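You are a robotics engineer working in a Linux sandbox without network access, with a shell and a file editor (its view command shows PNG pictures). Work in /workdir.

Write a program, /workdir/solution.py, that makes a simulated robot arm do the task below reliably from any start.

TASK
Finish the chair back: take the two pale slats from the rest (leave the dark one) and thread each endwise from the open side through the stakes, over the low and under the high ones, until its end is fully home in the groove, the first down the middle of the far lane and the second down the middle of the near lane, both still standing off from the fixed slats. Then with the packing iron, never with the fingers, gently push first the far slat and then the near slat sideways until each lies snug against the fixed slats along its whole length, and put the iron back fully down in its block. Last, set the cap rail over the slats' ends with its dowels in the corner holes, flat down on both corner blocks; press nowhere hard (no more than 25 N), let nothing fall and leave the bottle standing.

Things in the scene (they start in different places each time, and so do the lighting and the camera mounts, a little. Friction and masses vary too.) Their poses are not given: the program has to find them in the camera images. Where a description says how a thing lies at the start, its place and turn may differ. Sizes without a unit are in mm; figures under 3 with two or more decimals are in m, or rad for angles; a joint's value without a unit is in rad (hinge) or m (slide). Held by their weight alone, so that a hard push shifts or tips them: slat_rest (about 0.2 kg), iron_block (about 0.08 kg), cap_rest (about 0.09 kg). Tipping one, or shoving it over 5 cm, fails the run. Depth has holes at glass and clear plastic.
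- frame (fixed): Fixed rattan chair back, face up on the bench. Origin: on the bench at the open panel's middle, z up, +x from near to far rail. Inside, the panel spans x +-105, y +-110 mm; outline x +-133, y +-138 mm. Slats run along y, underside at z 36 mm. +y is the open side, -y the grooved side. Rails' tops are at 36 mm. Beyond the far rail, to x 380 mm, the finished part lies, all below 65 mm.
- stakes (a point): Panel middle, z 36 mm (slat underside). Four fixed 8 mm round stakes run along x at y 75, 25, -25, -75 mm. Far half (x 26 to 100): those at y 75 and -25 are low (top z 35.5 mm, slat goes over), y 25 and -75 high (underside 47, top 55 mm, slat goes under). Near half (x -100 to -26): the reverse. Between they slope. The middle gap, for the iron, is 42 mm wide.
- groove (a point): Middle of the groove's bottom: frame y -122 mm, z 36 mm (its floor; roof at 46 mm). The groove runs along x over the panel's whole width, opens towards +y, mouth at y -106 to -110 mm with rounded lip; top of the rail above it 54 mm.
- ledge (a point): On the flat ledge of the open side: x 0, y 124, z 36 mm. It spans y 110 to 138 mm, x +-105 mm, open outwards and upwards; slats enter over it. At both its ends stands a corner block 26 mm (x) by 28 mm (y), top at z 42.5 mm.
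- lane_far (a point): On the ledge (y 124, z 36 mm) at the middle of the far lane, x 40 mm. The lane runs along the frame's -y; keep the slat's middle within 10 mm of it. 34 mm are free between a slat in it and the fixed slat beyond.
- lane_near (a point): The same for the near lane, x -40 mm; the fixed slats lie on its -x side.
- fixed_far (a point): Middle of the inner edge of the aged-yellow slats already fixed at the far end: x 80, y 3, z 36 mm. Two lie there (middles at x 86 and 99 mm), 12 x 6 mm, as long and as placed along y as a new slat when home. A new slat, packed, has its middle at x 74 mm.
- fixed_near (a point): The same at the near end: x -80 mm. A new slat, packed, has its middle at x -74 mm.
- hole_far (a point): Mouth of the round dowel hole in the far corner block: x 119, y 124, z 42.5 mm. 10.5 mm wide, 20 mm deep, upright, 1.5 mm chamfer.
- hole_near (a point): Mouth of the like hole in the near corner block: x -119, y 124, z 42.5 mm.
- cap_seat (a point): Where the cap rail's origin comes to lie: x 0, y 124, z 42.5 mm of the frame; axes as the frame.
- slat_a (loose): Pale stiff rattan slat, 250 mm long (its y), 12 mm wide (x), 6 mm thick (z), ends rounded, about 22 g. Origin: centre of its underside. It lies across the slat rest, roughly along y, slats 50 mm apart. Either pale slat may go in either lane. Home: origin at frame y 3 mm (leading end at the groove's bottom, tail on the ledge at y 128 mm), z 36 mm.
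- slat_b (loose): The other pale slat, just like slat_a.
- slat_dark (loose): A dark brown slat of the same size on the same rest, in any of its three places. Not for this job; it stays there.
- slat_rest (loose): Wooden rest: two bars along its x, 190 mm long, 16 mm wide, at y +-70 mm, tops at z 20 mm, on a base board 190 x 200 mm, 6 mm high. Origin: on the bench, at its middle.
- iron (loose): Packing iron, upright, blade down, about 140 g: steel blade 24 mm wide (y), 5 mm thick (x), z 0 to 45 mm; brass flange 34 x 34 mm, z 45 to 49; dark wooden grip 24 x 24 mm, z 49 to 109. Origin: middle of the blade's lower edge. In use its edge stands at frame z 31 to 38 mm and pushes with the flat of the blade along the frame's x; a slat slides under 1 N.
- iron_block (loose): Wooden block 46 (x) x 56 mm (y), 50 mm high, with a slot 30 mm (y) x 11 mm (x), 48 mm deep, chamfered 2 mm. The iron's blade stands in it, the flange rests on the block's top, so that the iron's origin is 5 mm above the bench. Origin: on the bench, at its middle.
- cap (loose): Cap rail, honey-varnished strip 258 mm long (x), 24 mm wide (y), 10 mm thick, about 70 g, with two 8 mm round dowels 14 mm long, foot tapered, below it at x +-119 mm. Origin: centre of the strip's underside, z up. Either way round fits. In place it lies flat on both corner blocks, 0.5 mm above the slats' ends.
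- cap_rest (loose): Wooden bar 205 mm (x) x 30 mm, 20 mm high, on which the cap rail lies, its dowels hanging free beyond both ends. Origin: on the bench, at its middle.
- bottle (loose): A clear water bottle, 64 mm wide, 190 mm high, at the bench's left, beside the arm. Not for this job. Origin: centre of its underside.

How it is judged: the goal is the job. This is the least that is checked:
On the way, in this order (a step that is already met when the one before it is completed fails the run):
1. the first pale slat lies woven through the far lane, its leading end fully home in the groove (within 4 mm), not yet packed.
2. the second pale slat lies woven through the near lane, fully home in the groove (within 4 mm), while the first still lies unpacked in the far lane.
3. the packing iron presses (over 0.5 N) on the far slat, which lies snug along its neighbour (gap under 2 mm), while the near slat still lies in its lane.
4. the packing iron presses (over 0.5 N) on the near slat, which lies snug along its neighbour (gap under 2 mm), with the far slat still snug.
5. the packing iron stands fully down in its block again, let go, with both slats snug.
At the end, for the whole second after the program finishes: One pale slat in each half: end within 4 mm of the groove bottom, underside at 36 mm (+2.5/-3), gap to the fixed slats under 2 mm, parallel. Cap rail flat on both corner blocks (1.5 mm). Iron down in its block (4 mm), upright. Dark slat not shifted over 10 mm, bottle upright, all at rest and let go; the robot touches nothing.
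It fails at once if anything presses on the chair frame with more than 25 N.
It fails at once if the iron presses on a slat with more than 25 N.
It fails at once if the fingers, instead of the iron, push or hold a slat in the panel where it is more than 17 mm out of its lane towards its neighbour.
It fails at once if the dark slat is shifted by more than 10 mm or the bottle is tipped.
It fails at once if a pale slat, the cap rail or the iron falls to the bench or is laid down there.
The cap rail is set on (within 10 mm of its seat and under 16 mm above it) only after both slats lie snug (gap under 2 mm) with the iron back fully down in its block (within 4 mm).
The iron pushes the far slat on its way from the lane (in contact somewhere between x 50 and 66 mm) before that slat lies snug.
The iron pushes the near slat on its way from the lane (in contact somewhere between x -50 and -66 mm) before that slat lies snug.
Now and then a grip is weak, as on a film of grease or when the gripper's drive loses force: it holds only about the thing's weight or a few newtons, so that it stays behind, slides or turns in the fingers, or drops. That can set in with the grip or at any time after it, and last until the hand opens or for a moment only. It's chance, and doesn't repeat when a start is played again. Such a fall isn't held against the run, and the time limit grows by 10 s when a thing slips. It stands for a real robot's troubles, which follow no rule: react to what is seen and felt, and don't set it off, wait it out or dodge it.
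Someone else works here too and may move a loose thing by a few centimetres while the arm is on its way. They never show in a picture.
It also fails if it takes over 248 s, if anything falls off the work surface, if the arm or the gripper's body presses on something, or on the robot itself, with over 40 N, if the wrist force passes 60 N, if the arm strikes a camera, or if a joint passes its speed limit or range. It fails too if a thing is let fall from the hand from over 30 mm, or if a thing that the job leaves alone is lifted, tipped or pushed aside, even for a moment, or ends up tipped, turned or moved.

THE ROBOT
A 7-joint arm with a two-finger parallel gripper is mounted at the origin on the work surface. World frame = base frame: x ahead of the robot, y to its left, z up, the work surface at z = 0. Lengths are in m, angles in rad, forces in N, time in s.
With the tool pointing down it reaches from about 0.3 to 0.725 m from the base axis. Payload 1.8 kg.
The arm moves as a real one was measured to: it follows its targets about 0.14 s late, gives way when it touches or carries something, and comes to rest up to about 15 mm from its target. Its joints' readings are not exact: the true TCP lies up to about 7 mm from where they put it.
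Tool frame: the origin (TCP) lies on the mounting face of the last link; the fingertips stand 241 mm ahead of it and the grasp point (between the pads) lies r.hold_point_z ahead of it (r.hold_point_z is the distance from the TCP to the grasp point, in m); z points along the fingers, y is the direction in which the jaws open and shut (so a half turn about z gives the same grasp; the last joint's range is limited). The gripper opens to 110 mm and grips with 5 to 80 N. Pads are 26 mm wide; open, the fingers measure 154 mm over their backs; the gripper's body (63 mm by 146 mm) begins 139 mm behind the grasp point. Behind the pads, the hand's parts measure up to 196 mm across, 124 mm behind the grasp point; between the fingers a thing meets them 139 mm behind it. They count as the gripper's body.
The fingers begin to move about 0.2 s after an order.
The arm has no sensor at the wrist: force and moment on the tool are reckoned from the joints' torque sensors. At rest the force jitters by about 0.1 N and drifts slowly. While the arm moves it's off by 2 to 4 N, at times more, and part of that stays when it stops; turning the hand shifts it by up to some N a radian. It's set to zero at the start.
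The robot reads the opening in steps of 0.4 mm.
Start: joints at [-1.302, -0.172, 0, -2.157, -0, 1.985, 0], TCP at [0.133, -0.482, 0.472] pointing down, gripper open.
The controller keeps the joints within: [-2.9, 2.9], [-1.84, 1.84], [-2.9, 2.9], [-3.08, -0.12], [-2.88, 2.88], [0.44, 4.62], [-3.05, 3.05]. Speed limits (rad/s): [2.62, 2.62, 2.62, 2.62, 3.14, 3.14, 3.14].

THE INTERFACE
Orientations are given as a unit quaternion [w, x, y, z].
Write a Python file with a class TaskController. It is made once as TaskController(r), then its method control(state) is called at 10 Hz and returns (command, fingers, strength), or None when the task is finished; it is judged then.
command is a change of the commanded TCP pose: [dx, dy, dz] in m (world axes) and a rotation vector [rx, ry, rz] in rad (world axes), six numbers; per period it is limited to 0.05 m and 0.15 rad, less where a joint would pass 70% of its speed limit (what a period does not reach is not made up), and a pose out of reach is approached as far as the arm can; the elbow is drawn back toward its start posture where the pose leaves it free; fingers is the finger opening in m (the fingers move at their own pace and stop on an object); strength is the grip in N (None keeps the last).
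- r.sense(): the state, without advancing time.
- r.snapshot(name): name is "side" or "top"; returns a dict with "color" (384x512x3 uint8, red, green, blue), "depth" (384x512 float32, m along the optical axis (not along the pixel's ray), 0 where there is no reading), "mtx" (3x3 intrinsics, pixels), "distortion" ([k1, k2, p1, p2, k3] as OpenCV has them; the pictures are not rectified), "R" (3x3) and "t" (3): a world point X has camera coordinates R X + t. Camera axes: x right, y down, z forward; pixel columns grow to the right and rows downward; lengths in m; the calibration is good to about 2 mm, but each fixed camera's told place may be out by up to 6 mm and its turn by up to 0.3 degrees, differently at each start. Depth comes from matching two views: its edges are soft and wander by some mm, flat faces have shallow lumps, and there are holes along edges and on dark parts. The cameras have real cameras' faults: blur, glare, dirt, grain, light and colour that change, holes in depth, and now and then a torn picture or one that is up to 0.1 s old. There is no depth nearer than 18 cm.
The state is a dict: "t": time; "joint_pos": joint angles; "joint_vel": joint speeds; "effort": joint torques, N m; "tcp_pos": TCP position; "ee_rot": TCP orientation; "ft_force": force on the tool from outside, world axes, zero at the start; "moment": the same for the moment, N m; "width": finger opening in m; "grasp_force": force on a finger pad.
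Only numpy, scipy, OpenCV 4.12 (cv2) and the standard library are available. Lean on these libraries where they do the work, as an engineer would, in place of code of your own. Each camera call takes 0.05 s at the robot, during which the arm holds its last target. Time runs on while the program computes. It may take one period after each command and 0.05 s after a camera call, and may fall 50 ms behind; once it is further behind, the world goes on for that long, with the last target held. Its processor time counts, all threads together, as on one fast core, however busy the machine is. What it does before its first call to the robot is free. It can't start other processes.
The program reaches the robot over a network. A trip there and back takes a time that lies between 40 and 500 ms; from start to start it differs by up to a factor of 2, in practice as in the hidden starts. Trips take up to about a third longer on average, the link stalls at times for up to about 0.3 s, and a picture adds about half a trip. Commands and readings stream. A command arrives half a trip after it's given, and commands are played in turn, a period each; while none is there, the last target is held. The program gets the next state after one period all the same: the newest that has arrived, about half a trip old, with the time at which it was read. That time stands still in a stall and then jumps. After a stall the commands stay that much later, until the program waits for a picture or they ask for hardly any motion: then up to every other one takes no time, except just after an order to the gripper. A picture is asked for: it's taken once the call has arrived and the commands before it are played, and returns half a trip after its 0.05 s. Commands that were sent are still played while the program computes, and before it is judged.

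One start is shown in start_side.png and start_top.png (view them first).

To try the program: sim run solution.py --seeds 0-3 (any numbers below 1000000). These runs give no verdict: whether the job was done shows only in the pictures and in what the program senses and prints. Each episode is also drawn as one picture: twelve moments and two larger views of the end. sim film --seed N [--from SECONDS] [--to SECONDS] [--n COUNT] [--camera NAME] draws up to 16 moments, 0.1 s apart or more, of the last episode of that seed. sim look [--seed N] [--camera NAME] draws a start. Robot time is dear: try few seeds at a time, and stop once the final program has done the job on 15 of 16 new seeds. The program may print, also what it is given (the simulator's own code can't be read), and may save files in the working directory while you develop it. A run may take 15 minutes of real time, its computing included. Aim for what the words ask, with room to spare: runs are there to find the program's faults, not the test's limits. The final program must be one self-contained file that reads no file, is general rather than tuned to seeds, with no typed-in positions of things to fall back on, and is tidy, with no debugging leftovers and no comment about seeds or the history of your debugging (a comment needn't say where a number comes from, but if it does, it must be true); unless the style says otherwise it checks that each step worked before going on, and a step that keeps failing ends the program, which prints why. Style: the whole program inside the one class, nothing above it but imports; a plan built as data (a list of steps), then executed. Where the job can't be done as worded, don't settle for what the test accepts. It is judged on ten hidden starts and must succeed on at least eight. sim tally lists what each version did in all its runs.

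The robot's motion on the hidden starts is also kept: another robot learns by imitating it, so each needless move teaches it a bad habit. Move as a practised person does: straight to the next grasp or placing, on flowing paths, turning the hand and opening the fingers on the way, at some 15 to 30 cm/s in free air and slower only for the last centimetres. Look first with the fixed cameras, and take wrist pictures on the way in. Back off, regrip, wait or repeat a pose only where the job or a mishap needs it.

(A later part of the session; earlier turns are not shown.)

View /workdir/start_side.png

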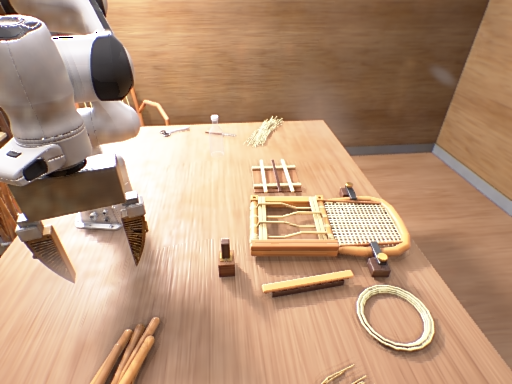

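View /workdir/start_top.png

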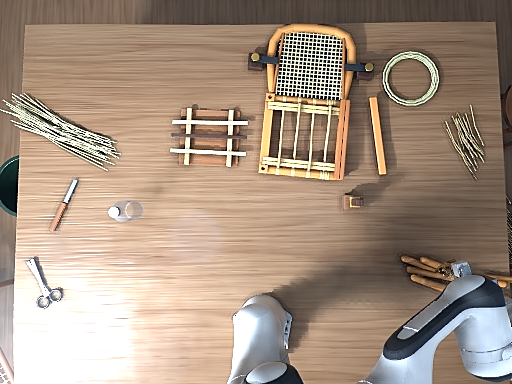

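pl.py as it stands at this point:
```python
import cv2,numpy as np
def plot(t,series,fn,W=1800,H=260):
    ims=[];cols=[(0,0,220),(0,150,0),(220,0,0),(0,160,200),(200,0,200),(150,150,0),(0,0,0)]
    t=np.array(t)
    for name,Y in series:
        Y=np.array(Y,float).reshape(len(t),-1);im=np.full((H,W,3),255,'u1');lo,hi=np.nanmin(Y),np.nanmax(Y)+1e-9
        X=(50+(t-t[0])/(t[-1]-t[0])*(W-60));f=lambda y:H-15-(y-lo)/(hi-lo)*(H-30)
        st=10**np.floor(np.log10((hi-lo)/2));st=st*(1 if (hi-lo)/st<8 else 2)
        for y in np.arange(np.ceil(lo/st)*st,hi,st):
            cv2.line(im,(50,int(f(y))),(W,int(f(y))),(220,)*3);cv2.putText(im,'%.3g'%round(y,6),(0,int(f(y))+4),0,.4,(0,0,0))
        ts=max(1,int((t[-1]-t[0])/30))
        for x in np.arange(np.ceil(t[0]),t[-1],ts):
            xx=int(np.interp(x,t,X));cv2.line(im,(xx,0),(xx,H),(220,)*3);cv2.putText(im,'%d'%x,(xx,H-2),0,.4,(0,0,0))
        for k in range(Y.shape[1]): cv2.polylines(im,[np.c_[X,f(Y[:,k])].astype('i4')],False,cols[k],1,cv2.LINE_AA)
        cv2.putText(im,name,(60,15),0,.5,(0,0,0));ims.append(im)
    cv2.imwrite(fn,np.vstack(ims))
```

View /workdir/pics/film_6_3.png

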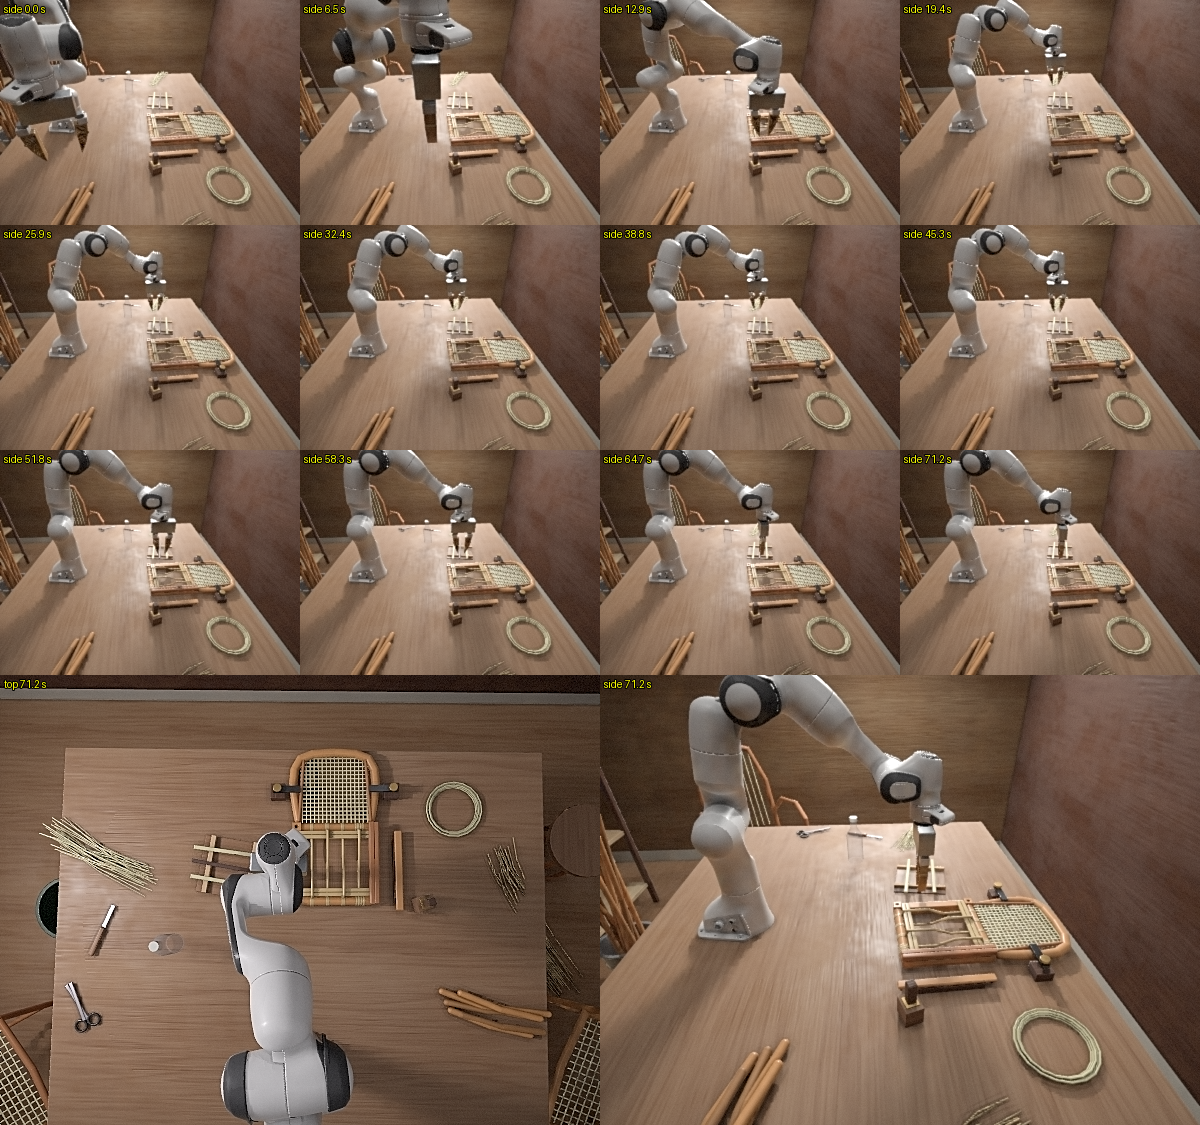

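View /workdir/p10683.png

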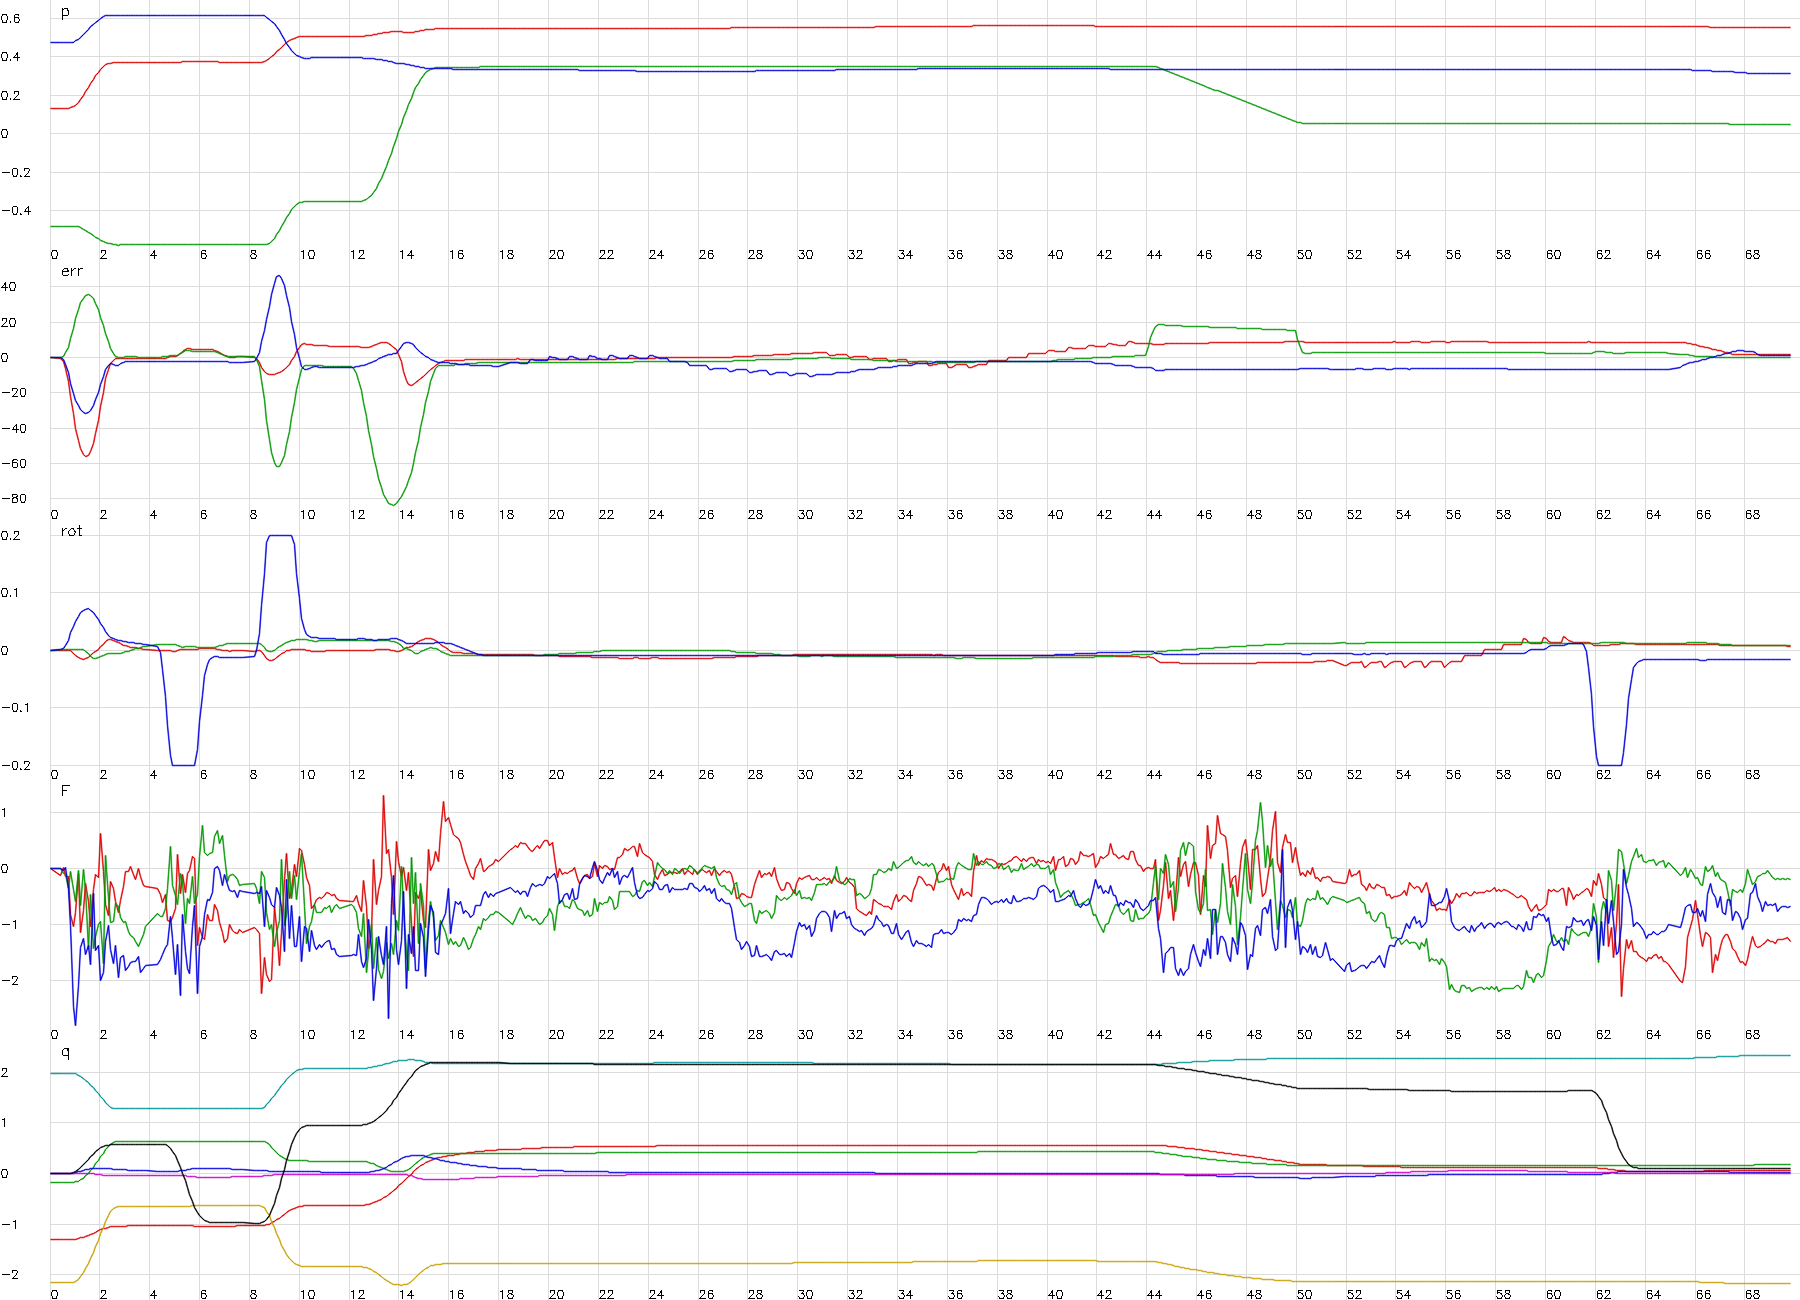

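```bash
cd /workdir; cat > kin.py <<'E'
import numpy as np
DH=[(0,.333,0),(0,0,-1),(0,.316,1),(.0825,0,1),(-.0825,.384,-1),(0,0,1),(.088,.107,1)]
def fk(q):
    T=np.eye(4);Z=[];O=[]
    for (a,d,s),t in zip(DH,q):
        c=1-abs(s);ct,st=np.cos(t),np.sin(t)
        T=T@np.array([[ct,-st,0,a],[st*c,ct*c,-s,-s*d],[st*s,ct*s,c,c*d],[0,0,0,1]])
        Z.append(T[:3,2]);O.append(T[:3,3])
    Z=np.array(Z);O=np.array(O)
    return T,np.vstack([np.cross(Z,T[:3,3]-O).T,Z.T])
E
cat > v3.py <<'E'
import pickle,numpy as np,cv2
from pl import plot
from kin import fk
from scipy.spatial.transform import Rotation as Ro
np.set_printoptions(precision=4,suppress=True,linewidth=200)
for n in (28616,10683):
    L,P=pickle.load(open(f'd/id_{n}.pkl','rb'))
    t=np.array([l[0]['t'] for l in L]);E=[];Q=[]
    for l in L:
        T,J=fk(l[0]['joint_pos']);e=np.r_[l[1]-l[0]['tcp_pos'],(Ro.from_quat(l[2])*Ro.from_quat(l[0]['ee_rot'],scalar_first=True).inv()).as_rotvec()]
        E.append(np.linalg.pinv(J)@e);Q.append(l[0]['joint_pos'])
    print(T[:3,3]-l[0]['tcp_pos'],(Ro.from_matrix(T[:3,:3]).inv()*Ro.from_quat(l[0]['ee_rot'],scalar_first=True)).as_rotvec())
    E=np.clip(E,-.03,.03)*1e3;m=t>15;Q=np.array(Q);m2=(t>17)&(t<44)
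    plot(t[m],[('e2,4,6',E[m][:,[1,3,5]]),('e1,3,5,7',E[m][:,[0,2,4,6]]),('q246',np.clip((Q[m]-Q[m2][0])[:,[1,3,5]],-.06,.06)),('eff1357',np.array([l[0]['effort'][[0,2,4,6]] for l in L])[m]),('mom',np.array([l[0]['moment'] for l in L])[m])],f'p{n}.png',H=330)
    print(np.diff(t)[150:260])
    print([round(l[0]['width'],4) for l in L[:20]])
cr=[]
for i,(a,b) in zip((1,2,3),((150,70),(150,70),(230,70))):
    cr.append(cv2.resize(P[i][1]['color'][b:b+200,a:a+140,::-1],None,fx=4,fy=4,interpolation=cv2.INTER_CUBIC))
c2=[]
for i,(a,b) in zip((4,5,6),((200,40),(200,40),(200,40))):
    c2.append(cv2.resize(P[i][1]['color'][b:b+200,a:a+140,::-1],None,fx=4,fy=4,interpolation=cv2.INTER_CUBIC))
cv2.imwrite('a.png',np.vstack([np.hstack(cr),np.hstack(c2)]))
E
python3 v3.py
```

View /workdir/p10683.png

View /workdir/p28616.png

View /workdir/a.png

```text
[ 0. -0.  0.] [ 0. -0.  0.]
[0.1    0.1    0.1    0.1    0.1    0.1    0.1    0.1    0.1    0.1    0.1    0.1    0.1    0.1    0.1    0.6334 0.1    0.1    0.1    0.1    0.1    0.1    0.1    0.1    0.1    0.1    0.1    0.1
 0.1    0.1    0.1    0.1    0.1    0.1    0.1    0.1    0.1    0.1    0.1    0.1    0.1    0.1    0.1    0.1    0.1    0.1    0.1    0.1    0.1    0.1    0.1    0.1    0.1    0.1    0.1    0.1
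 0.1    0.1    0.1    0.1    0.1    0.1    0.1    0.0916 0.1084 0.1    0.05   0.15   0.1    0.1    0.1    0.1    0.1    0.1    0.1    0.1    0.1    0.1    0.1    0.1    0.1    0.1    0.1    0.1
 0.1    0.1    0.1    0.1    0.1    0.1    0.1    0.1    0.1    0.1    0.1    0.1    0.1    0.1    0.1    0.1    0.1    0.1    0.1    0.1    0.1    0.1    0.1    0.1    0.1    0.1   ]
[0.1106, 0.1106, 0.1106, 0.1106, 0.0988, 0.0618, 0.0425, 0.0403, 0.04, 0.04, 0.04, 0.04, 0.04, 0.04, 0.04, 0.04, 0.04, 0.04, 0.04, 0.04]
[ 0. -0.  0.] [ 0. -0.  0.]
[0.1   0.1   0.1   0.1   0.1   0.1   0.1   0.1   0.1   0.1   0.1   0.1   0.1   0.1   0.1   0.475 0.1   0.1   0.1   0.1   0.1   0.1   0.1   0.1   0.1   0.1   0.1   0.1   0.1   0.1   0.1   0.1   0.1
 0.1   0.1   0.1   0.1   0.1   0.1   0.1   0.1   0.1   0.1   0.1   0.1   0.1   0.1   0.1   0.1   0.1   0.1   0.1   0.1   0.1   0.1   0.1   0.1   0.1   0.1   0.1   0.1   0.1   0.1   0.1   0.1   0.1
 0.1   0.1   0.1   0.1   0.1   0.1   0.1   0.1   0.1   0.1   0.1   0.1   0.1   0.1   0.1   0.1   0.1   0.1   0.1   0.1   0.1   0.1   0.1   0.1   0.1   0.1   0.1   0.1   0.1   0.1   0.1   0.1   0.1
 0.1   0.1   0.1   0.1   0.1   0.1   0.1   0.1   0.1   0.1   0.1  ]
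[0.1106, 0.1106, 0.1106, 0.1099, 0.0814, 0.0477, 0.0411, 0.04, 0.04, 0.04, 0.04, 0.04, 0.04, 0.04, 0.04, 0.04, 0.04, 0.04, 0.04, 0.04]
```

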